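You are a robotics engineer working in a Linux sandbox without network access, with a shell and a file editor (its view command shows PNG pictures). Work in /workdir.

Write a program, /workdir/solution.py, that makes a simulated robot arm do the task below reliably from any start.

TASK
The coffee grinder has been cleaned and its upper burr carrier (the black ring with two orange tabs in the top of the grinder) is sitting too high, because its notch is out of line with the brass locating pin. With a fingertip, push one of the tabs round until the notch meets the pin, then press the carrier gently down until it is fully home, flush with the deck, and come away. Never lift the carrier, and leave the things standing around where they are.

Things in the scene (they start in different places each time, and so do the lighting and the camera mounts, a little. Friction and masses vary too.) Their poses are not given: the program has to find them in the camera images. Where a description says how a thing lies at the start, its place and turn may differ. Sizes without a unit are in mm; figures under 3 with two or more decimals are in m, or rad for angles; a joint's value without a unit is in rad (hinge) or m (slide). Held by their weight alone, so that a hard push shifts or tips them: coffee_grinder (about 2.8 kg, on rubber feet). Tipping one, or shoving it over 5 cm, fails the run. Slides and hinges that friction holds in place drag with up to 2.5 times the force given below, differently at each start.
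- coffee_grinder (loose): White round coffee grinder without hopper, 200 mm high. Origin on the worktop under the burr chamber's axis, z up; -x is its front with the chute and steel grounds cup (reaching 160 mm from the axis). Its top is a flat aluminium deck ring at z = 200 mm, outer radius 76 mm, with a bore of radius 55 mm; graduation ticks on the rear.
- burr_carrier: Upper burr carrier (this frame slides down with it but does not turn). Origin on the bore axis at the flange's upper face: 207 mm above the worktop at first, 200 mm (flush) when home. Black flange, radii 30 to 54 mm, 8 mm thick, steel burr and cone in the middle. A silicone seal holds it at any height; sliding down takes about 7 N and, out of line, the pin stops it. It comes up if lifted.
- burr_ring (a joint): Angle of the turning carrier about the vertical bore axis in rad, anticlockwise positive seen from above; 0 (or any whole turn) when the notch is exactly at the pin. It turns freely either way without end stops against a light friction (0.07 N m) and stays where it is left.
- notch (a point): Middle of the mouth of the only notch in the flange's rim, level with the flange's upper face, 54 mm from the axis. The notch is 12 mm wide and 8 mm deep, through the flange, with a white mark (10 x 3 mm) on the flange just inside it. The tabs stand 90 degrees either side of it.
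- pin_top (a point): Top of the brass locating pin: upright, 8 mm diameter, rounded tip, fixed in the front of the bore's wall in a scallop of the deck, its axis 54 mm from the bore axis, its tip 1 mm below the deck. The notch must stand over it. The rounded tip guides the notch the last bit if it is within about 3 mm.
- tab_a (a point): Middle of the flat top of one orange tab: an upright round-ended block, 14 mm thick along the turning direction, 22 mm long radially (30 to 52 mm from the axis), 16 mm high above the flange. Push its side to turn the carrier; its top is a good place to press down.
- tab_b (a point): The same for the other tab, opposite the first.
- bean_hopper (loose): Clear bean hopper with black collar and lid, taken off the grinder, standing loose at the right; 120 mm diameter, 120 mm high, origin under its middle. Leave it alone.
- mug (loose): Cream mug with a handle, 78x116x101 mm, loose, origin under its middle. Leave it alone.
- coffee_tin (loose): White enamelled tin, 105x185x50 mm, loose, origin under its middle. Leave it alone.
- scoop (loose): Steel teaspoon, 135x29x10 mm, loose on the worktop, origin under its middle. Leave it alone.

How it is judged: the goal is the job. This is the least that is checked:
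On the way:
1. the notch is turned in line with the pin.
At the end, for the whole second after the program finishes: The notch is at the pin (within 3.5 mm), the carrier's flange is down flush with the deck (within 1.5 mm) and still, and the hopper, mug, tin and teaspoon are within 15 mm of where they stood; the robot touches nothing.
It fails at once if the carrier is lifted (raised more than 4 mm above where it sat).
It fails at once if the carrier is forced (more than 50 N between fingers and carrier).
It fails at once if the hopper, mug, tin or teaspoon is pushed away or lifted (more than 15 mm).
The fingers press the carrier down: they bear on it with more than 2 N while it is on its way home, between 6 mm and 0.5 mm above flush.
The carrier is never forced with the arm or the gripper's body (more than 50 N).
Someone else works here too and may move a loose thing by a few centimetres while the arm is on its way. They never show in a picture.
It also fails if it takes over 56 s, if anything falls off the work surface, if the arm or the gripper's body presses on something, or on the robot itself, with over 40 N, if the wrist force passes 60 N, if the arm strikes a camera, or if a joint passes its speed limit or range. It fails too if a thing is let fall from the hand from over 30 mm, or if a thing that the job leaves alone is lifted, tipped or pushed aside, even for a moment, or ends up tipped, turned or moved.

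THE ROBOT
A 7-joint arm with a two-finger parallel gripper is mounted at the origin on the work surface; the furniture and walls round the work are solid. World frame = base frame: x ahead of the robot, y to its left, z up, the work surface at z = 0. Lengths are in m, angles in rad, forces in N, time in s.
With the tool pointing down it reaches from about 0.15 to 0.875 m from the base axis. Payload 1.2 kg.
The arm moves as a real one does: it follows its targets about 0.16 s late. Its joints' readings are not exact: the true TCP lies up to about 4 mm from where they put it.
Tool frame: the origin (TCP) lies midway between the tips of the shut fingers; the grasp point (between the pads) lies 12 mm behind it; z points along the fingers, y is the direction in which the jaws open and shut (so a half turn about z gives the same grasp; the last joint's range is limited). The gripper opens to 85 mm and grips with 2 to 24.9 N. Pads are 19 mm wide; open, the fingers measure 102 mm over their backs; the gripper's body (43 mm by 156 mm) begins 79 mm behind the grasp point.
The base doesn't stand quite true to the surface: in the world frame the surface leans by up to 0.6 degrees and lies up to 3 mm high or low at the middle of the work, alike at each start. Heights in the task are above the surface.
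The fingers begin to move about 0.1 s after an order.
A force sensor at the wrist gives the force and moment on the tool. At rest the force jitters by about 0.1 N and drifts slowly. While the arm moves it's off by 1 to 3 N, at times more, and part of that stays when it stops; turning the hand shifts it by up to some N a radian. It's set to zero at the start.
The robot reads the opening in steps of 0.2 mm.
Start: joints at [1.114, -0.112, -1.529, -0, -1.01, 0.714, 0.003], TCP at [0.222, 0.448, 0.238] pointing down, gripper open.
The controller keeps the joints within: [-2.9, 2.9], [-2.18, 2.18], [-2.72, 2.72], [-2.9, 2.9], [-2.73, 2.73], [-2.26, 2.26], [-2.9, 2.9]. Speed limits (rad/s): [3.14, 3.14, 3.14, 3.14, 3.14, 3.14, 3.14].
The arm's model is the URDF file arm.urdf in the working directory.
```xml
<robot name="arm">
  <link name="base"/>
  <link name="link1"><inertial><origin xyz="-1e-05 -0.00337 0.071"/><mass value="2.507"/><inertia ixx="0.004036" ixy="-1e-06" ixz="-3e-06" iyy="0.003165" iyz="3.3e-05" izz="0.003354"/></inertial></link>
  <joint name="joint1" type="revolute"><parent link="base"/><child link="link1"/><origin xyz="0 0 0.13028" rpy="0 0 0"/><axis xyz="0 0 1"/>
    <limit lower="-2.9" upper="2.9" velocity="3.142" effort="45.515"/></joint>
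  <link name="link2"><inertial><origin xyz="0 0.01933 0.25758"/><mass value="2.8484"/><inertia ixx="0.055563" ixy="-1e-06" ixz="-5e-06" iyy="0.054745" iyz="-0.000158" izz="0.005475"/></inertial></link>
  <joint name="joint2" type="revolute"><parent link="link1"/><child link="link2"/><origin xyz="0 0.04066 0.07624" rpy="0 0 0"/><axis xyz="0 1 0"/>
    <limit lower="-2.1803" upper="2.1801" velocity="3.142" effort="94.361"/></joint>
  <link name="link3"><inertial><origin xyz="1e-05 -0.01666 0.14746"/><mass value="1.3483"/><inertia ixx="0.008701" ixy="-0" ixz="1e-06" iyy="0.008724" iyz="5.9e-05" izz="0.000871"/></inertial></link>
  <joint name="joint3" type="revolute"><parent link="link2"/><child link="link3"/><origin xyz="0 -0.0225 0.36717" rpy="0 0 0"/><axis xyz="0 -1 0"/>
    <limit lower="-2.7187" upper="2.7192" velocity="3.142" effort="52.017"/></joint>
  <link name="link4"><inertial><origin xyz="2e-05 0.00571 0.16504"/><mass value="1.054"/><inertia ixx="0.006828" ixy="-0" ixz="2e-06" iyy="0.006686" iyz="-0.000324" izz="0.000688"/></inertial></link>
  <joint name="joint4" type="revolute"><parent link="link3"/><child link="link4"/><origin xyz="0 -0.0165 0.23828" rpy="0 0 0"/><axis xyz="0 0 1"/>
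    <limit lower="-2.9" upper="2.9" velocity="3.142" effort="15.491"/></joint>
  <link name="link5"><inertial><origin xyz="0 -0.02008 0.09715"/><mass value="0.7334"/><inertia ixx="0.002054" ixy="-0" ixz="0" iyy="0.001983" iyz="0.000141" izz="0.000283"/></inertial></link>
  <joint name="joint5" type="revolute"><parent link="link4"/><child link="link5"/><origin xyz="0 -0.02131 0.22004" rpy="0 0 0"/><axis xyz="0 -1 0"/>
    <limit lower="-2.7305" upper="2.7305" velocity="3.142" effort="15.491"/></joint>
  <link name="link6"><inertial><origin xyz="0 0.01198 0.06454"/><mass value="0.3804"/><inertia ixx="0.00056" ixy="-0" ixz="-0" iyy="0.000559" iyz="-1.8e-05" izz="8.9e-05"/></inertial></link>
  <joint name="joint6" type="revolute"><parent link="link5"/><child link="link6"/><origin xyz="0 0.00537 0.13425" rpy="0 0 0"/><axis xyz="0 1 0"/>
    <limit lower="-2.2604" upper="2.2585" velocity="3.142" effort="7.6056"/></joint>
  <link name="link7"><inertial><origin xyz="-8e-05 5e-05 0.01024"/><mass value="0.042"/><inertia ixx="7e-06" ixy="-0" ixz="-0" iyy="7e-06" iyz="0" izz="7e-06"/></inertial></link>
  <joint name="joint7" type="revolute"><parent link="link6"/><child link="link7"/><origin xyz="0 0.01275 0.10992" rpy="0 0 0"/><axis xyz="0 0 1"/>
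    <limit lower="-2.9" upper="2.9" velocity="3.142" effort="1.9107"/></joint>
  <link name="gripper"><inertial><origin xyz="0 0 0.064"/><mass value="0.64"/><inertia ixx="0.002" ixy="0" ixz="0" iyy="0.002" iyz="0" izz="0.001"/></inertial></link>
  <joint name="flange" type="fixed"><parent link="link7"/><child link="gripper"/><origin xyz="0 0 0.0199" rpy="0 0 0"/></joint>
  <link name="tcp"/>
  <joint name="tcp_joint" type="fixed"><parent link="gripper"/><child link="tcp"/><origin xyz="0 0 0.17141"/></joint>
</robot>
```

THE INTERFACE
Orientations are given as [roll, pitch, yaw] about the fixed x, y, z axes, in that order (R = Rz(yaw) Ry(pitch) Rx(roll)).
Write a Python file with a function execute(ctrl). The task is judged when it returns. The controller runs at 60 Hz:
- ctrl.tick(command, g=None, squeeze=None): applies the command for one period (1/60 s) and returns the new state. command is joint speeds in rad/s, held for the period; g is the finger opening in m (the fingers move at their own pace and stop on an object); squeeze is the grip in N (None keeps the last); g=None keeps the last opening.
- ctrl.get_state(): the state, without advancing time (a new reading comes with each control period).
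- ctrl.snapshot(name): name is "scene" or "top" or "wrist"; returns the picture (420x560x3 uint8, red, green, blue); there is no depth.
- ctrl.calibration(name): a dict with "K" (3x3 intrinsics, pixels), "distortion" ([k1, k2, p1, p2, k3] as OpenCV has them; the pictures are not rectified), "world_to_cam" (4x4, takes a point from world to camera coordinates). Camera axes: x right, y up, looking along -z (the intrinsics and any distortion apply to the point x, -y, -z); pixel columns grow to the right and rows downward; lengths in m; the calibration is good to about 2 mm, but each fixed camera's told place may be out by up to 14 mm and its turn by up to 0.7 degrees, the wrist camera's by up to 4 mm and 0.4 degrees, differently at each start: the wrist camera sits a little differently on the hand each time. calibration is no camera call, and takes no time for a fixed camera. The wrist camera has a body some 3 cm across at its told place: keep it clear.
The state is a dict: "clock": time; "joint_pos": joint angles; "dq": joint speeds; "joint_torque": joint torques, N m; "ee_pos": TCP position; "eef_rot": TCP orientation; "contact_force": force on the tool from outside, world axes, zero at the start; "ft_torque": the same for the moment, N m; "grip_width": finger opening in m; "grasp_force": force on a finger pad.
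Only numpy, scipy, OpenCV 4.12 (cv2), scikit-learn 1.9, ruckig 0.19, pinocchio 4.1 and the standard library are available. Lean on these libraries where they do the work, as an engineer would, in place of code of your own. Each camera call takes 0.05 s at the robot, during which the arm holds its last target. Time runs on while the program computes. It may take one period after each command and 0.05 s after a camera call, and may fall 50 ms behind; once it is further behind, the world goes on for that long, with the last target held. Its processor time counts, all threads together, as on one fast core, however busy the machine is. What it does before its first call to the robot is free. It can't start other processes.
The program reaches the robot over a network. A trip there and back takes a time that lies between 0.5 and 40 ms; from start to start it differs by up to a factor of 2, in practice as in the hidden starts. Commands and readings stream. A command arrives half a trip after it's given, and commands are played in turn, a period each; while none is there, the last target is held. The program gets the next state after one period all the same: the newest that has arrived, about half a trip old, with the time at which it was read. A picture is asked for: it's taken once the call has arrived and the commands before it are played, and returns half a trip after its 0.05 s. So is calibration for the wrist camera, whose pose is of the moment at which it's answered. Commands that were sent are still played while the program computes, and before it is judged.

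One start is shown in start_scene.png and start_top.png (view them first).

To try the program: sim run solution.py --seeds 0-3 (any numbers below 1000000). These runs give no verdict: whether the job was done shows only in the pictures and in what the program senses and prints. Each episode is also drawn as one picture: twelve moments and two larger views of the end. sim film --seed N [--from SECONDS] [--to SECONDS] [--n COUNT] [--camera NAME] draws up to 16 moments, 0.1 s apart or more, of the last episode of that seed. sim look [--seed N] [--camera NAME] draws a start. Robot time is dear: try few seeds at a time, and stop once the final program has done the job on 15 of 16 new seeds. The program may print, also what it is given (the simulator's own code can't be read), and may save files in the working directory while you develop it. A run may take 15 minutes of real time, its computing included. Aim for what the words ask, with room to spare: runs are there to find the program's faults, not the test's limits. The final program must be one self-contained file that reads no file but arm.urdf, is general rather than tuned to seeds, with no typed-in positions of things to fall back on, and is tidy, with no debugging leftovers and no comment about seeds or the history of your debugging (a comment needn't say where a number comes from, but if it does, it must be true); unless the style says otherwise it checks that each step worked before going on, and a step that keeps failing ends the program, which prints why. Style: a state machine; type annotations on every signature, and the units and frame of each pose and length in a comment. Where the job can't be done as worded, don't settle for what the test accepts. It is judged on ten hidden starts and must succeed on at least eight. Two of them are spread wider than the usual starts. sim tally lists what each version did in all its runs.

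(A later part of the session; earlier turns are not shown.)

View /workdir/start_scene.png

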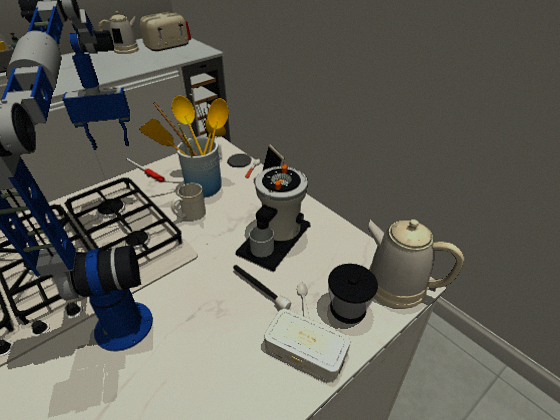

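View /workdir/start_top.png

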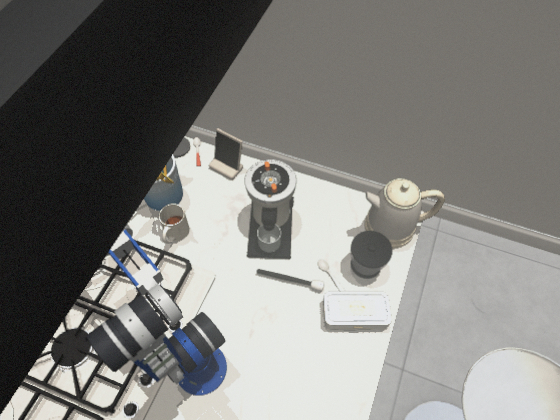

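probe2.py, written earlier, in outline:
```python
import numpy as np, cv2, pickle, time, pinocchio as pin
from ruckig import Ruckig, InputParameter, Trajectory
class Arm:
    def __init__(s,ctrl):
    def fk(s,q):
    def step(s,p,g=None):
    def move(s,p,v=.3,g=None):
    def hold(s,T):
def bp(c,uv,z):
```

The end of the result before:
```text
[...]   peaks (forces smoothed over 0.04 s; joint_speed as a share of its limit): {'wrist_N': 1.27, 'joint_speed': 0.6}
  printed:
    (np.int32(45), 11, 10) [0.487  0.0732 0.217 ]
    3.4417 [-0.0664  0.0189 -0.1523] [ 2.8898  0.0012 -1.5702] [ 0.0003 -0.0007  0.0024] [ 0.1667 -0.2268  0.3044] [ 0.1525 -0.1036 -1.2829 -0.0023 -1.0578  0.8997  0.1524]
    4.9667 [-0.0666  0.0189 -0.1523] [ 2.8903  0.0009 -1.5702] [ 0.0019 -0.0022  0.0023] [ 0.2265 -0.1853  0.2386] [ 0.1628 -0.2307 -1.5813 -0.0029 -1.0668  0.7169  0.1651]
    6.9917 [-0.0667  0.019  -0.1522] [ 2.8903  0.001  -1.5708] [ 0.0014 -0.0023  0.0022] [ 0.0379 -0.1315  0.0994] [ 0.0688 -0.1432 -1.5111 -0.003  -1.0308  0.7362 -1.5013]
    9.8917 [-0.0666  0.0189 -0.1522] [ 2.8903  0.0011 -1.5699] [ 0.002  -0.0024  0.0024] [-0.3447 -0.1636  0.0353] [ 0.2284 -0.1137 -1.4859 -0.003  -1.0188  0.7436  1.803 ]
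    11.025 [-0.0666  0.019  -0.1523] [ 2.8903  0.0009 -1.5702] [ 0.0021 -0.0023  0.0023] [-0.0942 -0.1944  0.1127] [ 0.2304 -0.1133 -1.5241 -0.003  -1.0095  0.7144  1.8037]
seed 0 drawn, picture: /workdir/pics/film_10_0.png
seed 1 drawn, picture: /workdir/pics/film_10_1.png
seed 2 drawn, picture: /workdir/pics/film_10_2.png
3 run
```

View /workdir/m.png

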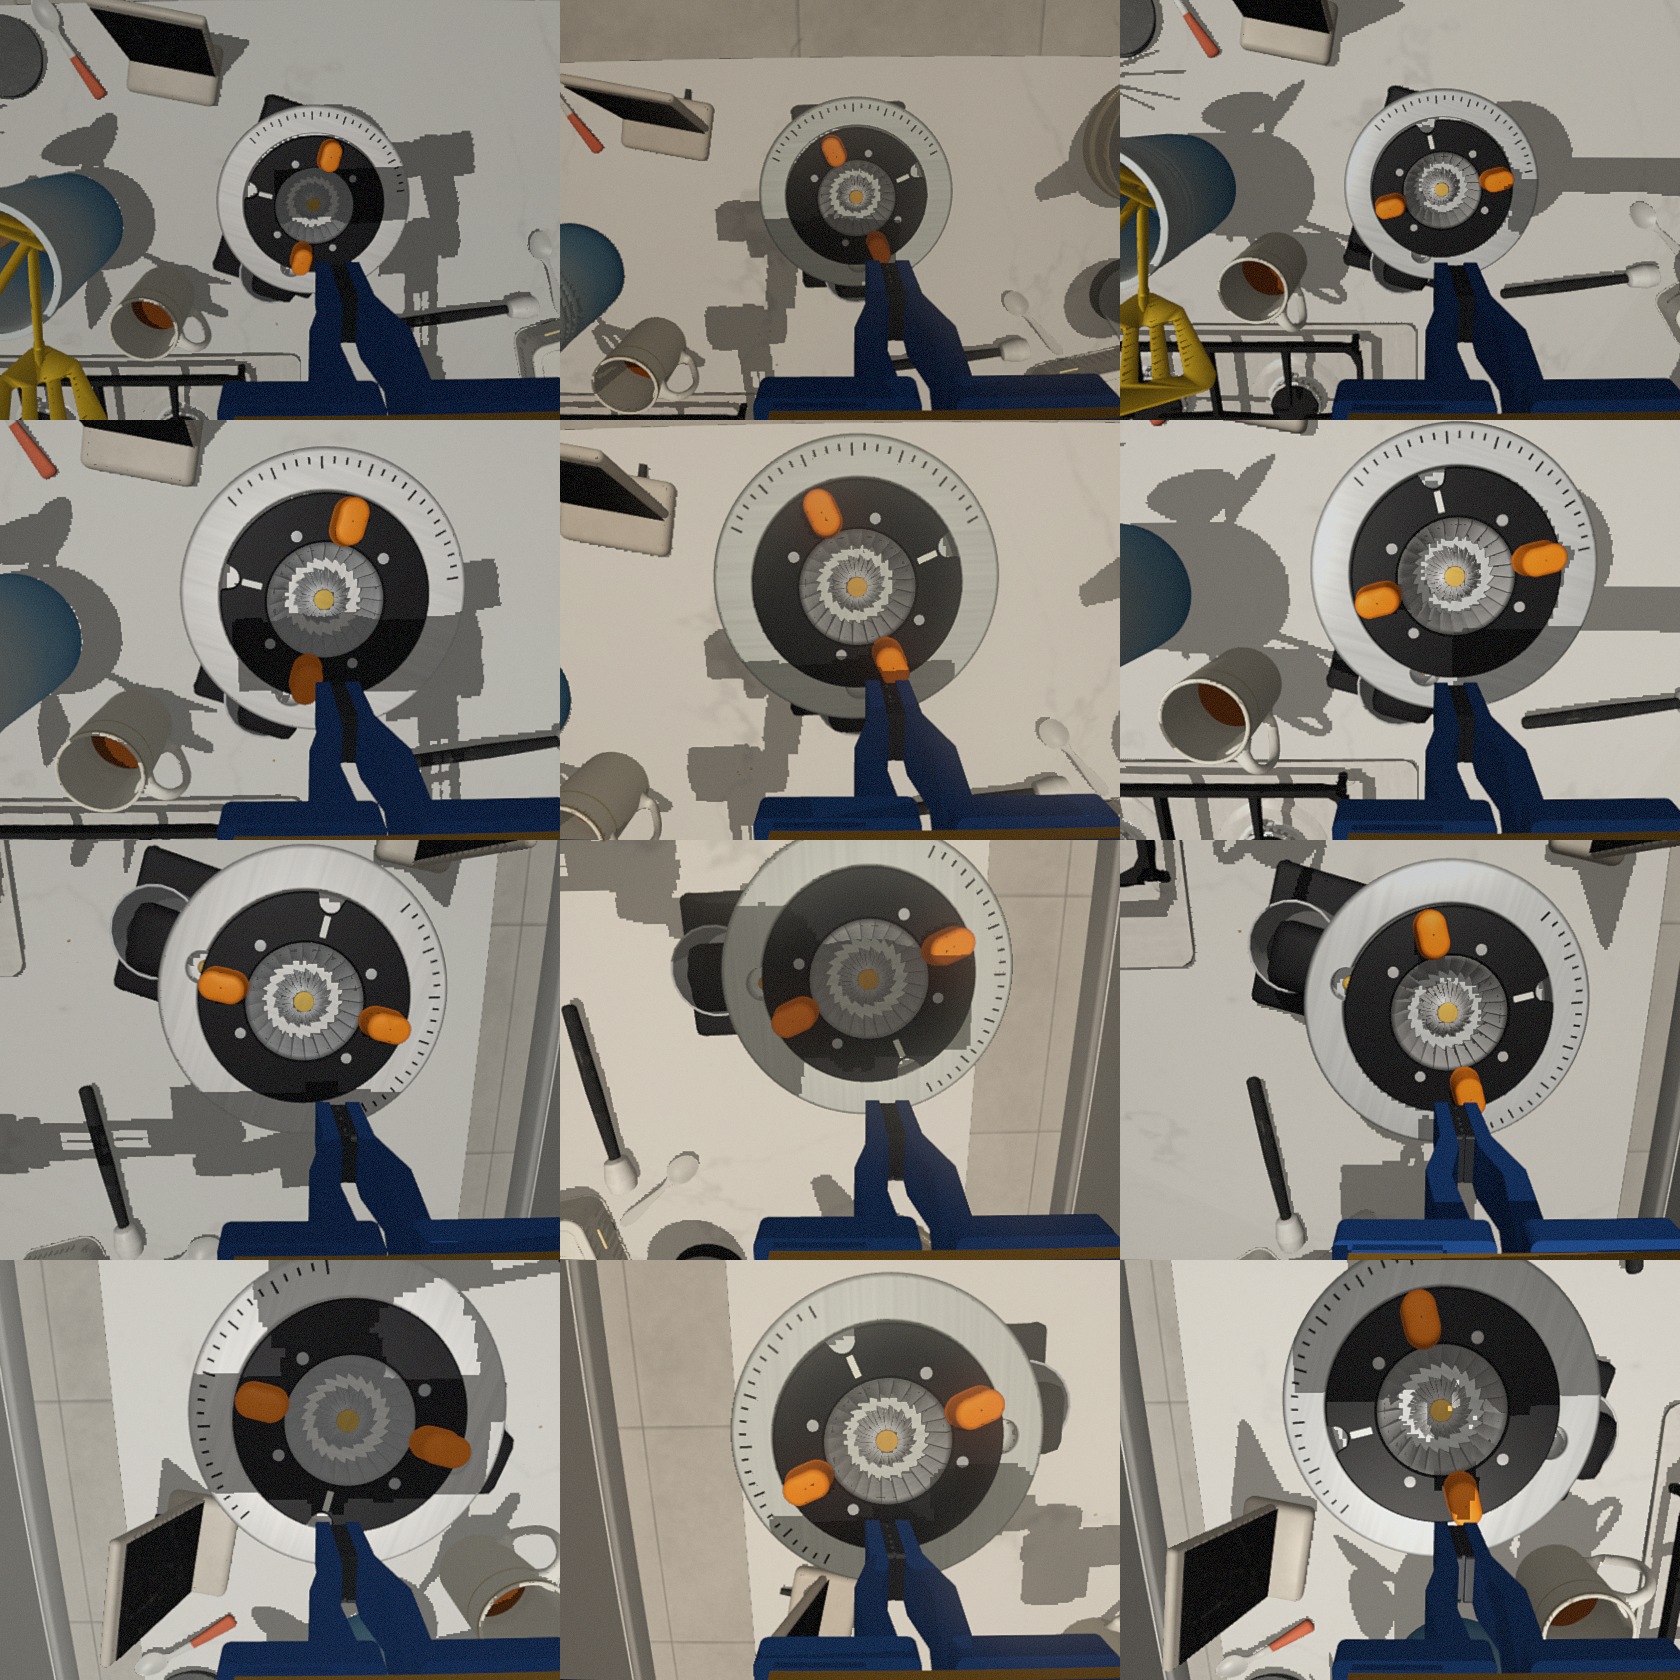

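```bash
cd /workdir; cat > an1.py <<'E'
import cv2,numpy as np,pickle,glob
from scipy.optimize import least_squares
from probe2 import bp
np.set_printoptions(precision=4,suppress=True,linewidth=150)
D=[pickle.load(open(f,'rb')) for f in sorted(glob.glob('d/w_*'))]
def proj(c,P):
    X=P@c['world_to_cam'][:3,:3].T+c['world_to_cam'][:3,3]
    x=X[...,0]/-X[...,2];y=X[...,1]/X[...,2];f=1+c['distortion'][0]*(x*x+y*y);K=c['K']
    return np.stack([K[0,0]*x*f+K[0,2],K[1,1]*y*f+K[1,2]],-1).astype('f4')
def polar(im,c,C,z,r,a):
    P=np.stack([C[0]+r[:,None]*np.cos(a),C[1]+r[:,None]*np.sin(a),np.full((len(r),len(a)),z)],-1)
    return cv2.remap(im,proj(c,P),None,cv2.INTER_LINEAR)
rows=[]
for d in D:
  for k,(im,c,s) in enumerate(d['w']):
    h=cv2.cvtColor(im,cv2.COLOR_RGB2HSV); m=cv2.inRange(h,(5,150,70),(17,255,255)); n,l,st,ce=cv2.connectedComponentsWithStats(m)
    P=bp(c,ce[1:],.22); A=st[1:,4]
    b=max((min(A[i],A[j]),i,j) for i in range(n-1) for j in range(i) if abs(np.linalg.norm(P[i]-P[j])-.082)<.015)
    C=(P[b[1]]+P[b[2]])/2;C[2]=.207
    a=np.radians(np.arange(0,360,2.));r=np.arange(.046,.062,.0002)
    for it in range(3):
        g=np.log(polar(im,c,C,C[2],r,a).astype('f4').mean(-1)+10); g=cv2.GaussianBlur(g,(1,5),1)
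        e=r[np.argmax(g[2:]-g[:-2],0)+1]
        uv=proj(c,np.c_[C[0]+e*np.cos(a),C[1]+e*np.sin(a),np.full(len(a),C[2])])
        f=least_squares(lambda x:1e3*(np.linalg.norm(bp(c,uv,x[2])[:,:2]-x[:2],axis=1)-.054),C,loss='cauchy',f_scale=.3);C=f.x
    print(k,C,np.median(abs(f.fun)))
    if k in(2,3): rows.append(polar(im,c,C,C[2]-.007,np.arange(.080,.028,-.0003),np.radians(np.arange(-90,270,.25))))
cv2.imwrite('m.png',np.vstack(rows)[...,::-1])
L=D[0]['log']
for s,p,q in L[::25]: print(round(s['clock'],2),s['joint_pos']-q,s['ee_pos']-p[:3])
E
python an1.py
```

View /workdir/m.png

```text
0 [0.5235 0.0763 0.2039] 0.19879473244138746
1 [0.5234 0.0767 0.2041] 0.19412560125643685
2 [0.5269 0.0752 0.2044] 0.17424209730661916
3 [0.5252 0.0799 0.2047] 0.007104563670062847
4 [0.5253 0.0799 0.2048] 0.001993321972235812
0 [0.5947 0.0074 0.2074] 0.355165480620305
1 [0.5937 0.0081 0.2048] 0.1938514692653194
2 [0.5921 0.0038 0.2041] 0.19253213286587328
3 [0.5983 0.0059 0.2061] 0.20320063961876828
4 [0.5983 0.0059 0.2057] 0.21297991690603577
0 [0.4883 0.062  0.2027] 0.20048552572933878
1 [0.4889 0.0638 0.2042] 0.20714837143222947
2 [0.4927 0.0613 0.2027] 0.1951757759396308
3 [0.4907 0.0674 0.2035] 0.005163919983560555
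4 [0.4908 0.0674 0.2036] 0.006611290061773328
0.13 [-0.0023  0.0059  0.0056  0.0029 -0.0009  0.0056 -0.002 ] [-0.  0. -0.]
0.55 [-0.0163  0.0239 -0.0429 -0.0021  0.0292 -0.0376 -0.0097] [ 0.0128  0.0069 -0.0319]
0.97 [-0.0111  0.0084 -0.0462 -0.0027  0.0236 -0.0378 -0.0112] [ 0.0107  0.0094 -0.0253]
1.38 [ 0.0174  0.0058  0.0105 -0.0025  0.0089  0.0084 -0.0184] [-0.0045  0.0061  0.0039]
1.8 [ 0.1433  0.007   0.0174 -0.0026  0.0089  0.0089  0.0181] [-0.0427  0.0398  0.007 ]
2.22 [ 0.1338 -0.0522 -0.0303 -0.0031 -0.0176 -0.0001  0.0092] [-0.0472  0.0384  0.0052]
2.63 [ 0.0858 -0.0742 -0.0556 -0.0031 -0.026  -0.0135 -0.0389] [-0.0383  0.0343  0.0055]
3.05 [-0.0039 -0.0084 -0.0038 -0.0034  0.0031  0.0007 -0.003 ] [-0.0006 -0.0036  0.0028]
3.54 [ 0.0001 -0.0038 -0.0001 -0.0023  0.0056  0.005   0.0001] [ 0.0001 -0.0008  0.0026]
3.96 [-0.006   0.031   0.0853 -0.0022  0.0097  0.056  -0.0036] [ 0.0117 -0.0023  0.0305]
4.38 [-0.0075  0.0181  0.042  -0.0022  0.0083  0.0276 -0.0032] [ 0.0095 -0.0032  0.0144]
4.79 [-0.0035 -0.0031  0.0015 -0.0028  0.0062  0.003  -0.0006] [ 0.0023 -0.0025  0.0029]
5.28 [ 0.0059 -0.0115 -0.0067 -0.0027  0.0027  0.0005  0.0438] [-0.0021  0.0015  0.0024]
5.7 [ 0.0104 -0.0184 -0.0163 -0.0029  0.0001 -0.0015  0.2841] [-0.0061  0.0034  0.0006]
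6.12 [ 0.0099 -0.0188 -0.0169 -0.0029 -0.0001 -0.0018  0.2772] [-0.0062  0.0034  0.0007]
6.53 [ 0.002  -0.011  -0.01   -0.0031  0.0031  0.0001  0.0179] [-0.0025 -0.0004  0.0007]
6.95 [-0.002  -0.0042 -0.001  -0.003   0.0054  0.0024 -0.0021] [ 0.0011 -0.0022  0.0023]
7.44 [-0.0173 -0.0047 -0.0012 -0.0031  0.0052  0.0021 -0.1314] [ 0.0017 -0.0104  0.0024]
7.86 [-0.0164 -0.0053 -0.0016 -0.003   0.005   0.0019 -0.2961] [ 0.0018 -0.0099  0.0024]
8.28 [-0.016  -0.0057 -0.002  -0.003   0.0048  0.0018 -0.2963] [ 0.0018 -0.0097  0.0025]
8.69 [-0.0159 -0.0061 -0.0024 -0.0029  0.0046  0.0017 -0.2915] [ 0.0019 -0.0096  0.0025]
9.11 [-0.0158 -0.0066 -0.0028 -0.003   0.0045  0.0016 -0.2245] [ 0.0021 -0.0096  0.0025]
9.53 [-0.0055 -0.0038 -0.0003 -0.003   0.0055  0.0024 -0.0036] [ 0.002  -0.0039  0.0025]
10.02 [-0.003  -0.0036  0.     -0.003   0.0057  0.0025  0.0007] [ 0.0019 -0.0025  0.0025]
10.43 [-0.0034 -0.0041  0.0207 -0.003   0.002   0.0138 -0.0013] [ 0.0038 -0.0023  0.0137]
10.85 [-0.0029 -0.0034  0.0006 -0.003   0.0058  0.0028 -0.0006] [ 0.0021 -0.0024  0.0027]
```

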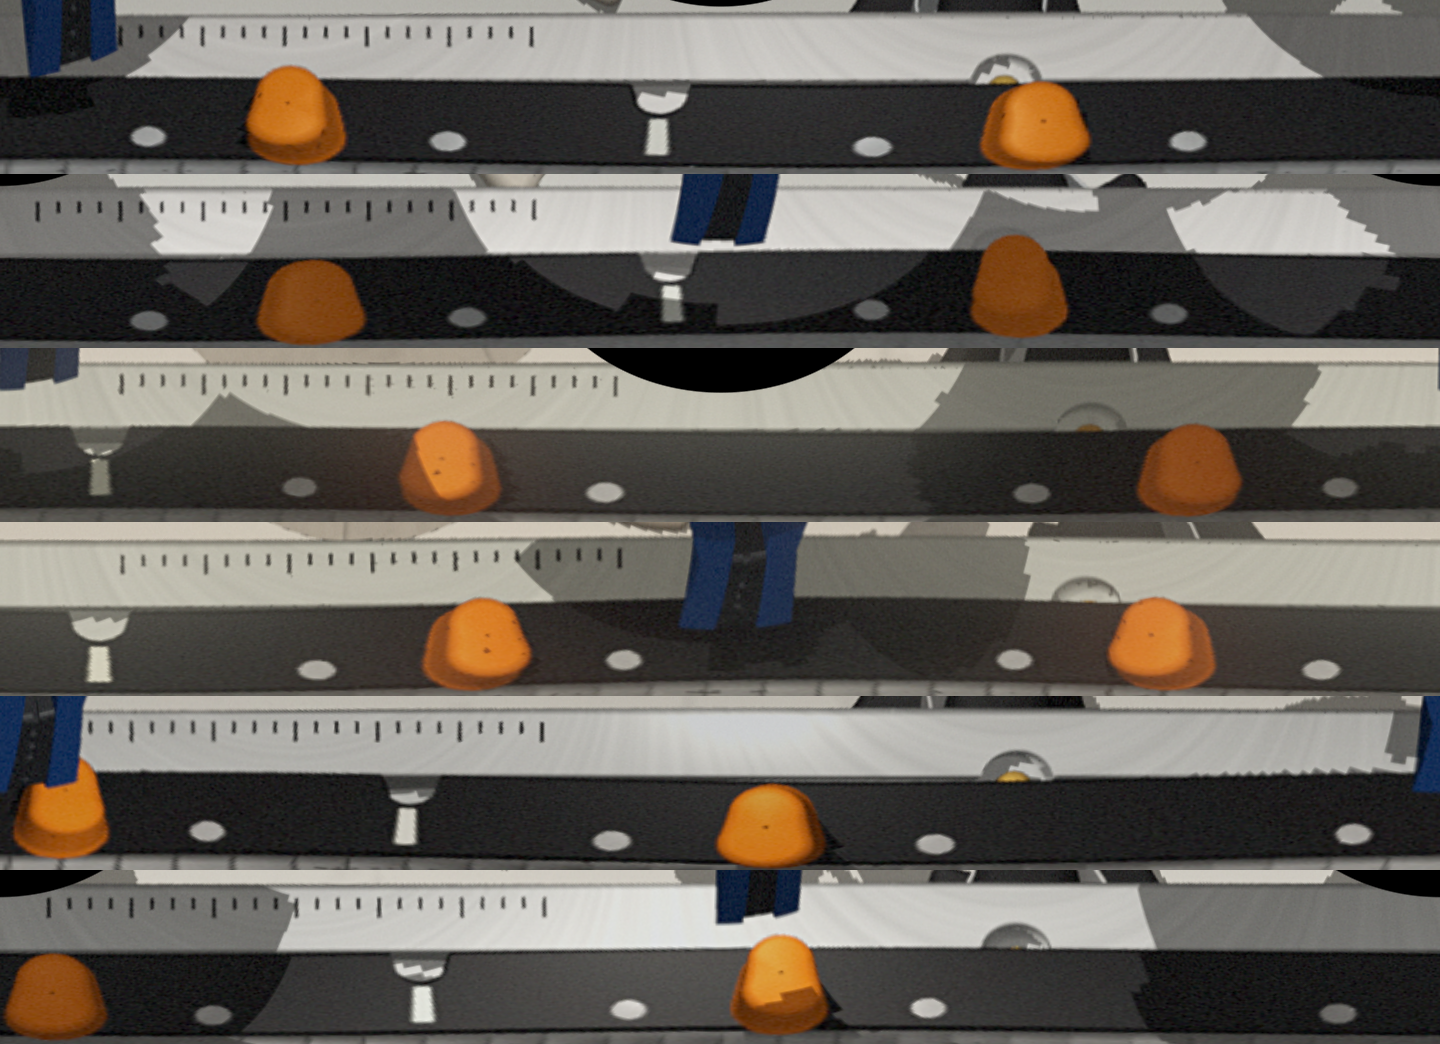

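```bash
cd /workdir; cat > solution.py <<'E'
"""Seat a coffee grinder's burr carrier: turn its notch to the pin, then press it home.

Units are m, rad, N and s. Points are in the world (= robot base) frame unless a comment
says otherwise, and a bearing is an angle about world z, anticlockwise from world x.
A hand pose is [x, y, z, yaw] of the TCP in the world frame with the tool pointing down;
yaw is the bearing of the tool's x axis.
"""
from __future__ import annotations

from collections import Counter
from dataclasses import dataclass
from enum import Enum, auto
from typing import Any, Callable, Iterable, Iterator

import cv2
import numpy as np
import pinocchio as pin
from numpy.typing import ArrayLike, NDArray
from ruckig import InputParameter, Ruckig, Trajectory
from scipy.ndimage import gaussian_filter1d, grey_closing, grey_opening
from scipy.optimize import least_squares

Array = NDArray[np.float64]

# The grinder, in m: heights above the worktop or the named face, radii from the bore axis.
DECK_HEIGHT = 0.200
DECK_RADIUS = 0.076
PROUD = 0.007                # flange above the deck until it is pressed home
FLANGE_INNER = 0.030
FLANGE_RADIUS = 0.054
TAB_RADIUS = 0.041
TAB_HEIGHT = 0.016           # above the flange
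TAB_HALF_THICKNESS = 0.007
MARK_RADII = (0.037, 0.044)  # a stretch of the white mark
TICK_RADII = (0.069, 0.071)  # a band that every graduation tick crosses
LONG_TICK_RADII = (0.0665, 0.0675)  # a band that only every fourth tick crosses
TICK_BEARINGS = 0.09 * np.arange(-12, 13)  # rad from the rear, which is opposite the pin

# The robot.
DT = 1 / 60                  # s
JOINT_SPEED = 2.5            # rad/s, the most that is commanded
WRIST_RANGE = 2.7            # rad, the share of the last joint's range that is used
FINGER_HALF_THICKNESS = 0.008  # m, along tool y, of the shut fingertips
SETTLE_TIME = 0.45           # s
REACH = (0.25, 0.80)         # m from the base axis, where the grinder is looked for

# The moves, in m and m/s.
TRAVEL_HEIGHT = 0.39         # TCP, world z, above the tall kitchen things
SURVEY_HEIGHT = 0.31         # TCP, world z
SURVEY_OFFSET = 0.040        # TCP from the bore axis along tool x, which frames the deck
HOVER = 0.030                # TCP above the flange, clear of the tabs
PUSH_HEIGHT = 0.005          # fingertips above the flange while they turn it
SIDE_GAP = 0.007             # between finger and tab on the way down and up
HEIGHT_DOUBT = 0.008         # bound on the error of a height that has only been seen
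FREE_SPEED = 0.30
NEAR_SPEED = 0.06
TOUCH_SPEED = 0.006
PRESS_SPEED = 0.003

# The turn, in rad and rad/s.
TURN_SPEED = 0.7
TRIM_SPEED = 0.12
STOP_SHORT = np.radians(6.0)  # the sweep ends this far before the pin
TRIM_GOAL = np.radians(0.5)
IN_LINE = np.radians(1.3)     # the notch clears the pin by 2.1 degrees either way

# Forces, in N.
TOUCH_FORCE = 2.5
BUMP_FORCE = 8.0
TURN_FORCE = 9.0
PRESS_FORCE = 26.0

MAX_TRIES = 4                # failures of one state that end the program
TIME_LIMIT = 50.0            # s, after which no further step is begun


class StepFailed(Exception):
    """A step's check did not pass."""


def wrap(angle: ArrayLike) -> Array:
    """The same angle (rad) in [-pi, pi)."""
    return (np.asarray(angle) + np.pi) % (2 * np.pi) - np.pi


def turned(vector: ArrayLike, angle: float) -> Array:
    """A plane vector turned anticlockwise by angle (rad)."""
    cos, sin = np.cos(angle), np.sin(angle)
    return np.array([[cos, -sin], [sin, cos]]) @ np.asarray(vector)


# ---------------------------------------------------------------------------- vision

BEARING_STEP = np.radians(0.25)
BEARINGS = np.arange(1440) * BEARING_STEP  # the columns of an unrolled picture


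@dataclass
class View:
    """A picture with its camera's calibration."""

    image: NDArray[np.uint8]
    calibration: dict[str, Any]

    def sample(self, points: Array) -> NDArray[np.uint8]:
        """Colours at a grid of world points (m, rows x columns x 3); black outside the picture."""
        to_camera = np.asarray(self.calibration["world_to_cam"])
        local = (points @ to_camera[:3, :3].T + to_camera[:3, 3]) * [1, -1, -1]
        x, y = local[..., 0] / local[..., 2], local[..., 1] / local[..., 2]
        k1, k2, p1, p2, k3 = self.calibration["distortion"]
        r2 = x * x + y * y
        radial = 1 + r2 * (k1 + r2 * (k2 + r2 * k3))
        matrix = np.asarray(self.calibration["K"])
        u = matrix[0, 0] * (x * radial + 2 * p1 * x * y + p2 * (r2 + 2 * x * x)) + matrix[0, 2]
        v = matrix[1, 1] * (y * radial + 2 * p2 * x * y + p1 * (r2 + 2 * y * y)) + matrix[1, 2]
        return cv2.remap(self.image, u.astype(np.float32), v.astype(np.float32), cv2.INTER_LINEAR)

    def unroll(self, centre: Array, radii: Array, bearings: Array = BEARINGS) -> NDArray[np.uint8]:
        """Colours on level circles about a world point (m): a row per radius (m)."""
        spokes = np.stack([np.cos(bearings), np.sin(bearings), np.zeros_like(bearings)], axis=-1)
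        return self.sample(centre + radii[:, None, None] * spokes)

    def eye(self) -> Array:
        """The camera's place (m, world)."""
        return np.linalg.inv(self.calibration["world_to_cam"])[:3, 3]


@dataclass
class Sighting:
    """The grinder's top as one wrist picture shows it."""

    centre: Array  # m, world: the bore axis at the flange's upper face
    notch: float   # rad, world bearing from the bore axis
    pin: float     # rad, world bearing from the bore axis

    @property
    def turn(self) -> float:
        """The shorter turn (rad, anticlockwise) that brings the notch to the pin."""
        return float(wrap(self.pin - self.notch))


def whiteness(colours: NDArray[np.uint8]) -> Array:
    """Log of the weakest channel: low on black, orange and blue; a shadow only shifts it."""
    return np.log(colours.min(axis=-1) + 10.0)


def is_orange(colours: NDArray[np.uint8]) -> NDArray[np.bool_]:
    return cv2.inRange(cv2.cvtColor(colours, cv2.COLOR_RGB2HSV), (5, 130, 50), (19, 255, 255)) > 0


def find_ring(view: View, near: Array, span: float) -> tuple[Array, float]:
    """The likeliest black ring with orange on it and a bright deck round it.

    Searches the level plane through near (m, world), up to span (m) either way in x and y.
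    Returns the ring's centre (m, world) and how well it matches (at most 1).
    """
    cell = 0.002  # m
    half, cells = round(DECK_RADIUS / cell), round(span / cell)
    offsets = cell * np.arange(-cells - half, cells + half + 1)
    x, y = np.meshgrid(near[0] + offsets, near[1] + offsets, indexing="ij")
    colours = view.sample(np.stack([x, y, np.full_like(x, near[2])], axis=-1))

    radius = cell * np.hypot(*np.mgrid[-half:half + 1, -half:half + 1])
    flange = (radius > FLANGE_INNER) & (radius < FLANGE_RADIUS)
    pattern = np.select([radius <= FLANGE_INNER, flange], [0.7, 0.0], 1.0)
    match = cv2.matchTemplate(whiteness(colours).astype(np.float32), pattern.astype(np.float32),
                              cv2.TM_CCOEFF_NORMED, mask=(radius < DECK_RADIUS).astype(np.float32))
    orange_share = cv2.matchTemplate(is_orange(colours).astype(np.float32),
                                     (flange / flange.sum()).astype(np.float32), cv2.TM_CCORR)
    x, y = x[half:-half, half:-half], y[half:-half, half:-half]
    distance = np.hypot(x, y)
    possible = np.isfinite(match) & (orange_share > 0.02) & (distance > REACH[0]) & (distance < REACH[1])
    match = np.where(possible, match, 0.0)
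    best = np.unravel_index(np.argmax(match), match.shape)
    return np.array([x[best], y[best], near[2]]), float(match[best])


def fit_rim(view: View, centre: Array) -> Array:
    """The flange's centre (m, world) from its rim's place and size, starting at a guess."""
    eye, bearings = view.eye(), BEARINGS[::8]
    for band in (0.007, 0.003):  # m either side of the rim
        radii = FLANGE_RADIUS + np.arange(-band, band, 0.0001)
        rise = gaussian_filter1d(whiteness(view.unroll(centre, radii, bearings)), 4, axis=0, order=1)
        edge = radii[rise.argmax(axis=0)]
        rays = centre - eye + np.c_[edge * np.cos(bearings), edge * np.sin(bearings), 0 * edge]
        slopes = (rays[:, :2] / rays[:, 2:])[rise.max(axis=0) > 0.03]
        if len(slopes) < len(bearings) / 2:
            raise StepFailed("too little of the flange's rim is in view")

        def misfit(guess: Array) -> Array:
            """Each edge point's distance (m) from the rim of a flange centred at guess (m, world)."""
            points = eye[:2] + slopes * (guess[2] - eye[2])
            return np.linalg.norm(points - guess[:2], axis=1) - FLANGE_RADIUS

        fit = least_squares(misfit, centre, loss="cauchy", f_scale=0.0003, x_scale=0.001, gtol=None)
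        centre = fit.x
    if np.sum(np.abs(fit.fun) < 0.0006) < len(bearings) / 2:
        raise StepFailed("the flange's rim does not fit a circle")
    return centre


def find_notch(view: View, centre: Array) -> float:
    """The notch's world bearing (rad) from its white mark, about the flange's centre (m, world)."""
    white = whiteness(view.unroll(centre, np.linspace(*MARK_RADII, 8)))
    white = gaussian_filter1d(white, 1.5, axis=1, mode="wrap")
    ridge = white - grey_opening(white, size=(1, 40), mode="wrap")
    tabs = is_orange(view.unroll(centre + [0, 0, TAB_HEIGHT / 2], np.array([TAB_RADIUS])))[0]
    quarter = len(BEARINGS) // 4
    strength = ridge.min(axis=0) * (np.roll(tabs, quarter) | np.roll(tabs, -quarter))
    peak = int(strength.argmax())
    if strength[peak] < 0.4:
        raise StepFailed("the notch's white mark is not in view")
    around = peak + np.arange(-24, 25)
    rows = ridge.take(around, axis=1, mode="wrap")
    weights = np.clip(rows / rows.max(axis=1, keepdims=True), 0.3, 0.7) - 0.3
    return float(wrap(np.median(weights @ around / weights.sum(axis=1)) * BEARING_STEP))


def tick_votes(view: View, deck: Array, radii: tuple[float, float]) -> Array:
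    """Per bearing about the deck's centre (m, world), in a band of radii (m): 1 on a tick,
    -1 on bare deck, 0 where the deck is hidden."""
    white = whiteness(view.unroll(deck, np.linspace(*radii, 4))).mean(axis=0)
    bare = grey_closing(white, size=11, mode="wrap")
    depth = gaussian_filter1d(bare - white, 1.0, mode="wrap")
    return np.where(bare > np.median(bare) - 1.0, np.tanh(depth / 0.15 - 1.5), 0.0)


def find_pin(view: View, deck: Array) -> float:
    """The pin's world bearing (rad) about the deck's centre (m, world).

    The flange hides most of the pin, so it is found as the point opposite the middle tick.
    """
    score = np.zeros_like(BEARINGS)
    for radii, ticks in ((TICK_RADII, TICK_BEARINGS), (LONG_TICK_RADII, TICK_BEARINGS[::4])):
        votes = tick_votes(view, deck, radii)
        score += np.interp(BEARINGS[:, None] + ticks, BEARINGS, votes, period=2 * np.pi).sum(axis=1)
    score = gaussian_filter1d(score, 1.0, mode="wrap")
    peak = int(score.argmax())
    rival = score[np.abs(wrap(BEARINGS - BEARINGS[peak])) > 0.045].max()
    if score[peak] < 8 or score[peak] - rival < 0.5:
        raise StepFailed("the deck's ticks cannot be read")
    return float(wrap(BEARINGS[peak] + np.pi))


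def sight(view: View, near: Array, proud: float) -> Sighting:
    """Measure the grinder's top, expected about near (m, world), its flange proud (m) of the deck."""
    centre, match = find_ring(view, near, 0.07)
    if match < 0.4:
        raise StepFailed("the carrier is not in the wrist camera's view")
    centre = fit_rim(view, centre)
    return Sighting(centre, find_notch(view, centre), find_pin(view, centre - [0, 0, proud]))


# ---------------------------------------------------------------------------- motion

def profile(start: ArrayLike, goal: ArrayLike, speed: ArrayLike, acceleration: ArrayLike) -> Iterator[Array]:
    """A straight, jerk-limited move from rest to rest, one point per control period."""
    axes = len(start)
    order, trajectory = InputParameter(axes), Trajectory(axes)
    order.current_position, order.target_position = list(start), list(goal)
    order.max_velocity, order.max_acceleration = list(speed), list(acceleration)
    order.max_jerk = [6 * limit for limit in acceleration]
    Ruckig(axes).calculate(order, trajectory)
    for step in range(1, int(trajectory.duration / DT) + 2):
        yield np.array(trajectory.at_time(min(step * DT, trajectory.duration))[0])


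class Arm:
    """Moves the shut hand, pointing down, and feels what it touches."""

    def __init__(self, ctrl: Any) -> None:
        self.model = pin.buildModelFromUrdf("arm.urdf")
        self.data = self.model.createData()
        self.tcp = self.model.getFrameId("tcp")
        self.ctrl = ctrl
        self.state: dict[str, Any] = ctrl.get_state()
        self.joints = np.array(self.state["joint_pos"])  # rad, the target
        self.pose = np.r_[self.state["ee_pos"], self.state["eef_rot"][2]]  # hand pose, the target
        self.pose[3] = self.wrist_yaw(self.pose[:2], self.pose[3])
        self.force_zero = np.zeros(3)  # N, world

    @staticmethod
    def wrist_yaw(place: Array, bearing: float) -> float:
        """The yaw (rad) equal to a bearing that the last joint can take over place (m, world xy)."""
        middle = np.arctan2(place[1], place[0]) - np.pi
        return float(middle + wrap(bearing - middle))

    @property
    def force(self) -> Array:
        """The force on the tool (N, world) since the last tare."""
        return np.asarray(self.state["contact_force"]) - self.force_zero

    @property
    def height(self) -> float:
        """The TCP's measured world z (m)."""
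        return float(self.state["ee_pos"][2])

    def step(self, pose: Array) -> None:
        """Command a hand pose, close to the last, for one period."""
        rotation = pin.rpy.rpyToMatrix(np.pi, 0.0, pose[3])
        joints = self.joints.copy()
        for _ in range(2):
            jacobian = pin.computeFrameJacobian(self.model, self.data, joints, self.tcp, pin.LOCAL_WORLD_ALIGNED)
            frame = pin.updateFramePlacement(self.model, self.data, self.tcp)
            error = np.r_[pose[:3] - frame.translation, pin.log3(rotation @ frame.rotation.T)]
            joints += jacobian.T @ np.linalg.solve(jacobian @ jacobian.T + 1e-5 * np.eye(6), error)
        joints = np.clip(joints, self.model.lowerPositionLimit + 0.05, self.model.upperPositionLimit - 0.05)
        speeds = (joints - self.joints) / DT
        speeds /= max(1.0, np.abs(speeds).max() / JOINT_SPEED)
        self.joints += speeds * DT
        self.pose = np.array(pose)
        self.state = self.ctrl.tick(speeds, g=0.0)

    def follow(self, poses: Iterable[Array], limit: float) -> None:
        """Go through hand poses, one per period; fail if the force passes limit (N)."""
        for pose in poses:
            self.step(pose)
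            if np.linalg.norm(self.force) > limit:
                raise StepFailed(f"the hand met a force of over {limit:.0f} N")

    def move(self, goal: ArrayLike, speed: float, limit: float = BUMP_FORCE) -> None:
        """Go to a hand pose at up to speed (m/s per axis); fail if the force passes limit (N)."""
        self.follow(profile(self.pose, goal, [speed] * 3 + [1.9], [0.8] * 3 + [5.0]), limit)

    def rise(self, height: float, speed: float = NEAR_SPEED) -> None:
        """Go straight up to a world z (m), unless already above it."""
        if self.pose[2] < height:
            self.move([*self.pose[:2], height, self.pose[3]], speed, np.inf)

    def hold(self, duration: float) -> None:
        """Keep the target for duration (s)."""
        for _ in range(round(duration / DT)):
            self.step(self.pose)

    def mean(self, key: str) -> Array:
        """A reading of the state, averaged over a few periods at rest."""
        readings = []
        for _ in range(6):
            self.step(self.pose)
            readings.append(self.state[key])
        return np.mean(readings, axis=0)

    def tare(self) -> None:
        """Zero the force; the hand must be at rest and free."""
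        self.force_zero = self.mean("contact_force")

    def resync(self) -> None:
        """Take the joints' readings as their targets; the hand must be at rest and free."""
        self.joints = self.mean("joint_pos")

    def feel_down(self, floor: float) -> float:
        """Lower the hand until it touches, not below world z = floor (m); the TCP's z (m) there."""
        while self.force[2] < TOUCH_FORCE:
            if self.pose[2] < floor:
                raise StepFailed("the fingers found nothing to touch")
            self.step(self.pose - [0, 0, TOUCH_SPEED * DT, 0])
        return self.height

    def view(self, camera: str) -> View:
        return View(self.ctrl.snapshot(camera), self.ctrl.calibration(camera))


# ---------------------------------------------------------------------------- the job

class State(Enum):
    LOCATE = auto()
    SURVEY = auto()
    ENGAGE = auto()
    TURN = auto()
    PRESS = auto()
    CONFIRM = auto()
    DONE = auto()


class Job:
    """The state machine. Each state checks its own work and returns the next state."""

    def __init__(self, ctrl: Any) -> None:
        self.arm = Arm(ctrl)
        self.top = Sighting(np.zeros(3), 0.0, 0.0)  # the latest sighting
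        self.camera_error = np.zeros(2)  # m, a sighting's error along and left of the hand's yaw
        self.flange_z: float | None = None  # m, world z of the TCP touching the flange, once felt
        self.proud = PROUD               # m, flange above the deck
        self.tab = 0.0                   # rad from the notch to the tab in use
        self.direction = 1.0             # of the push: 1 anticlockwise, -1 clockwise
        self.beside_tab = False          # the fingers are down between the tabs

    def run(self) -> None:
        # For each state: what it does, and where to take up the job if that fails.
        table: dict[State, tuple[Callable[[], State], State]] = {
            State.LOCATE: (self.locate, State.LOCATE),
            State.SURVEY: (self.survey, State.LOCATE),
            State.ENGAGE: (self.engage, State.SURVEY),
            State.TURN: (self.turn, State.SURVEY),
            State.PRESS: (self.press, State.SURVEY),
            State.CONFIRM: (self.confirm, State.CONFIRM),
        }
        failures: Counter[State] = Counter()
        state = State.LOCATE
        while state is not State.DONE:
            if self.arm.state["clock"] > TIME_LIMIT:
                return self.give_up(f"out of time before {state.name}")
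            action, fallback = table[state]
            try:
                state = action()
            except StepFailed as failure:
                failures[state] += 1
                if failures[state] >= MAX_TRIES:
                    return self.give_up(f"{state.name} keeps failing: {failure}")
                print(f"{state.name} failed, trying again: {failure}")
                self.come_away()
                state = fallback
        print("Done: the carrier is home with its notch at the pin.")

    def give_up(self, reason: str) -> None:
        self.come_away()
        print(f"Stopped: {reason}")

    # States

    def locate(self) -> State:
        """Find the grinder roughly with the fixed cameras and bring the hand over it."""
        arm = self.arm
        middle = np.array([np.mean(REACH), 0.0, DECK_HEIGHT + PROUD])  # m, world
        found = [find_ring(arm.view(camera), middle, 0.45) for camera in ("scene", "top")]
        centre, match = max(found, key=lambda candidate: candidate[1])
        if match < 0.4:
            raise StepFailed("neither fixed camera shows the carrier")
        self.top.centre = centre
        arm.rise(TRAVEL_HEIGHT, FREE_SPEED)
        above = self.survey_pose(self.survey_yaws()[0])
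        above[2] = TRAVEL_HEIGHT
        arm.move(above, FREE_SPEED)
        return State.SURVEY

    def survey(self) -> State:
        """Look from two opposite yaws: the wrist camera's mounting error turns with the hand,
        so it is half the difference between the two sightings."""
        arm, centres = self.arm, []
        self.camera_error = np.zeros(2)
        for yaw in self.survey_yaws():
            arm.move(self.survey_pose(yaw), FREE_SPEED)
            centres.append(self.look().centre)
        arm.resync()
        arm.tare()
        error = (centres[1] - centres[0])[:2] / 2
        if np.linalg.norm(error) > 0.008:
            raise StepFailed("the grinder moved between the two looks")
        self.camera_error = turned(error, -arm.pose[3])
        self.top.centre = np.mean(centres, axis=0)
        return self.next_step()

    def engage(self) -> State:
        """Lower the fingertips behind a tab, feeling for the flange to get their height."""
        arm = self.arm
        self.direction = float(np.sign(self.top.turn))
        self.tab = min((np.pi / 2, -np.pi / 2), key=self.wrist_strain)
        self.hover(lambda: self.push_pose(self.top.notch, SIDE_GAP))
        if self.flange_z is None:
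            seen = self.top.centre[2]
            arm.move([*arm.pose[:2], seen + HEIGHT_DOUBT, arm.pose[3]], NEAR_SPEED / 2)
            arm.hold(0.3)
            self.flange_z = arm.feel_down(seen - HEIGHT_DOUBT - 0.002)
        self.beside_tab = True
        arm.move(self.push_pose(self.top.notch, SIDE_GAP), NEAR_SPEED / 2, PRESS_FORCE)
        return State.TURN

    def turn(self) -> State:
        """Sweep the tab round to just short of the pin, then close the rest by looking and nudging."""
        start = self.top.notch
        lead = -self.direction * SIDE_GAP / TAB_RADIUS  # rad, where the fingers are, as a turn from start
        self.sweep(start, lead, 0.0 if abs(self.top.turn) > STOP_SHORT else lead, TURN_SPEED)
        return State.PRESS

    def press(self) -> State:
        return State.CONFIRM

    def confirm(self) -> State:
        return State.DONE
E
cat > an2.py <<'E'
import cv2,numpy as np,pickle,glob,time
from solution import *
np.set_printoptions(precision=4,suppress=True,linewidth=150)
for f in sorted(glob.glob('d/fix*')+glob.glob('d/w_*')):
    d=pickle.load(open(f,'rb'))
    t=time.time(); r=[find_ring(View(*d[n]),np.array([.525,0,.207]),.45) for n in('scene','top')]; print(r,round(time.time()-t,3))
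    for im,c,s in d.get('w',[]):
        v=View(im,c); t=time.time()
        try:
            S=sight(v,r[0][0],.007); print('   ',S.centre,np.degrees([S.notch,S.pin,S.turn]),round(find_ring(v,r[0][0],.07)[1],2),round(time.time()-t,3))
        except StepFailed as e: print('   ',e)
E
python an2.py
```

```text
[(array([0.483, 0.07 , 0.207]), 0.7651100158691406), (array([0.509, 0.068, 0.207]), 0.8936976790428162)] 0.187
[(array([ 0.597, -0.002,  0.207]), 0.7557808756828308), (array([0.581, 0.016, 0.207]), 0.9109591245651245)] 0.132
[(array([ 0.609, -0.036,  0.207]), 0.7893238663673401), (array([ 0.601, -0.044,  0.207]), 0.900005578994751)] 0.141
[(array([0.611, 0.018, 0.207]), 0.7887115478515625), (array([0.621, 0.016, 0.207]), 0.9064936637878418)] 0.137
[(array([0.483, 0.072, 0.207]), 0.7853329181671143), (array([0.475, 0.058, 0.207]), 0.9114512205123901)] 0.132
[(array([ 0.601, -0.02 ,  0.207]), 0.7732493877410889), (array([ 0.601, -0.024,  0.207]), 0.8969457745552063)] 0.173
[(array([0.533, 0.078, 0.207]), 0.7855632305145264), (array([0.539, 0.07 , 0.207]), 0.9123358130455017)] 0.151
    [0.5236 0.0763 0.2043] [ 76.5559 161.      84.4441] 0.72 0.028
    the notch's white mark is not in view
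    [0.5268 0.0753 0.2047] [ 75.2043 161.      85.7957] 0.77 0.026
    [0.5253 0.0799 0.2049] [ 76.3383 161.25    84.9117] 0.78 0.026
    [0.5253 0.0799 0.205 ] [ 76.3768 161.25    84.8732] 0.7 0.028
[(array([ 0.597, -0.002,  0.207]), 0.7557808756828308), (array([0.581, 0.016, 0.207]), 0.9109591245651245)] 0.153
    the notch's white mark is not in view
    the notch's white mark is not in view
    [0.5921 0.0038 0.2044] [ -65.2696 -178.     -112.7304] 0.58 0.025
    the notch's white mark is not in view
    the notch's white mark is not in view
[(array([0.483, 0.07 , 0.207]), 0.7651100158691406), (array([0.509, 0.068, 0.207]), 0.8936976790428162)] 0.142
    [0.4884 0.0621 0.203 ] [ 13.8634 163.75   149.8866] 0.75 0.025
    the notch's white mark is not in view
    [0.4926 0.0615 0.2032] [ 13.1404 163.75   150.6096] 0.78 0.027
    [0.4907 0.0674 0.2038] [ 14.2918 164.     149.7082] 0.61 0.024
    [0.4908 0.0674 0.2038] [ 14.3247 164.     149.6753] 0.49 0.024
```

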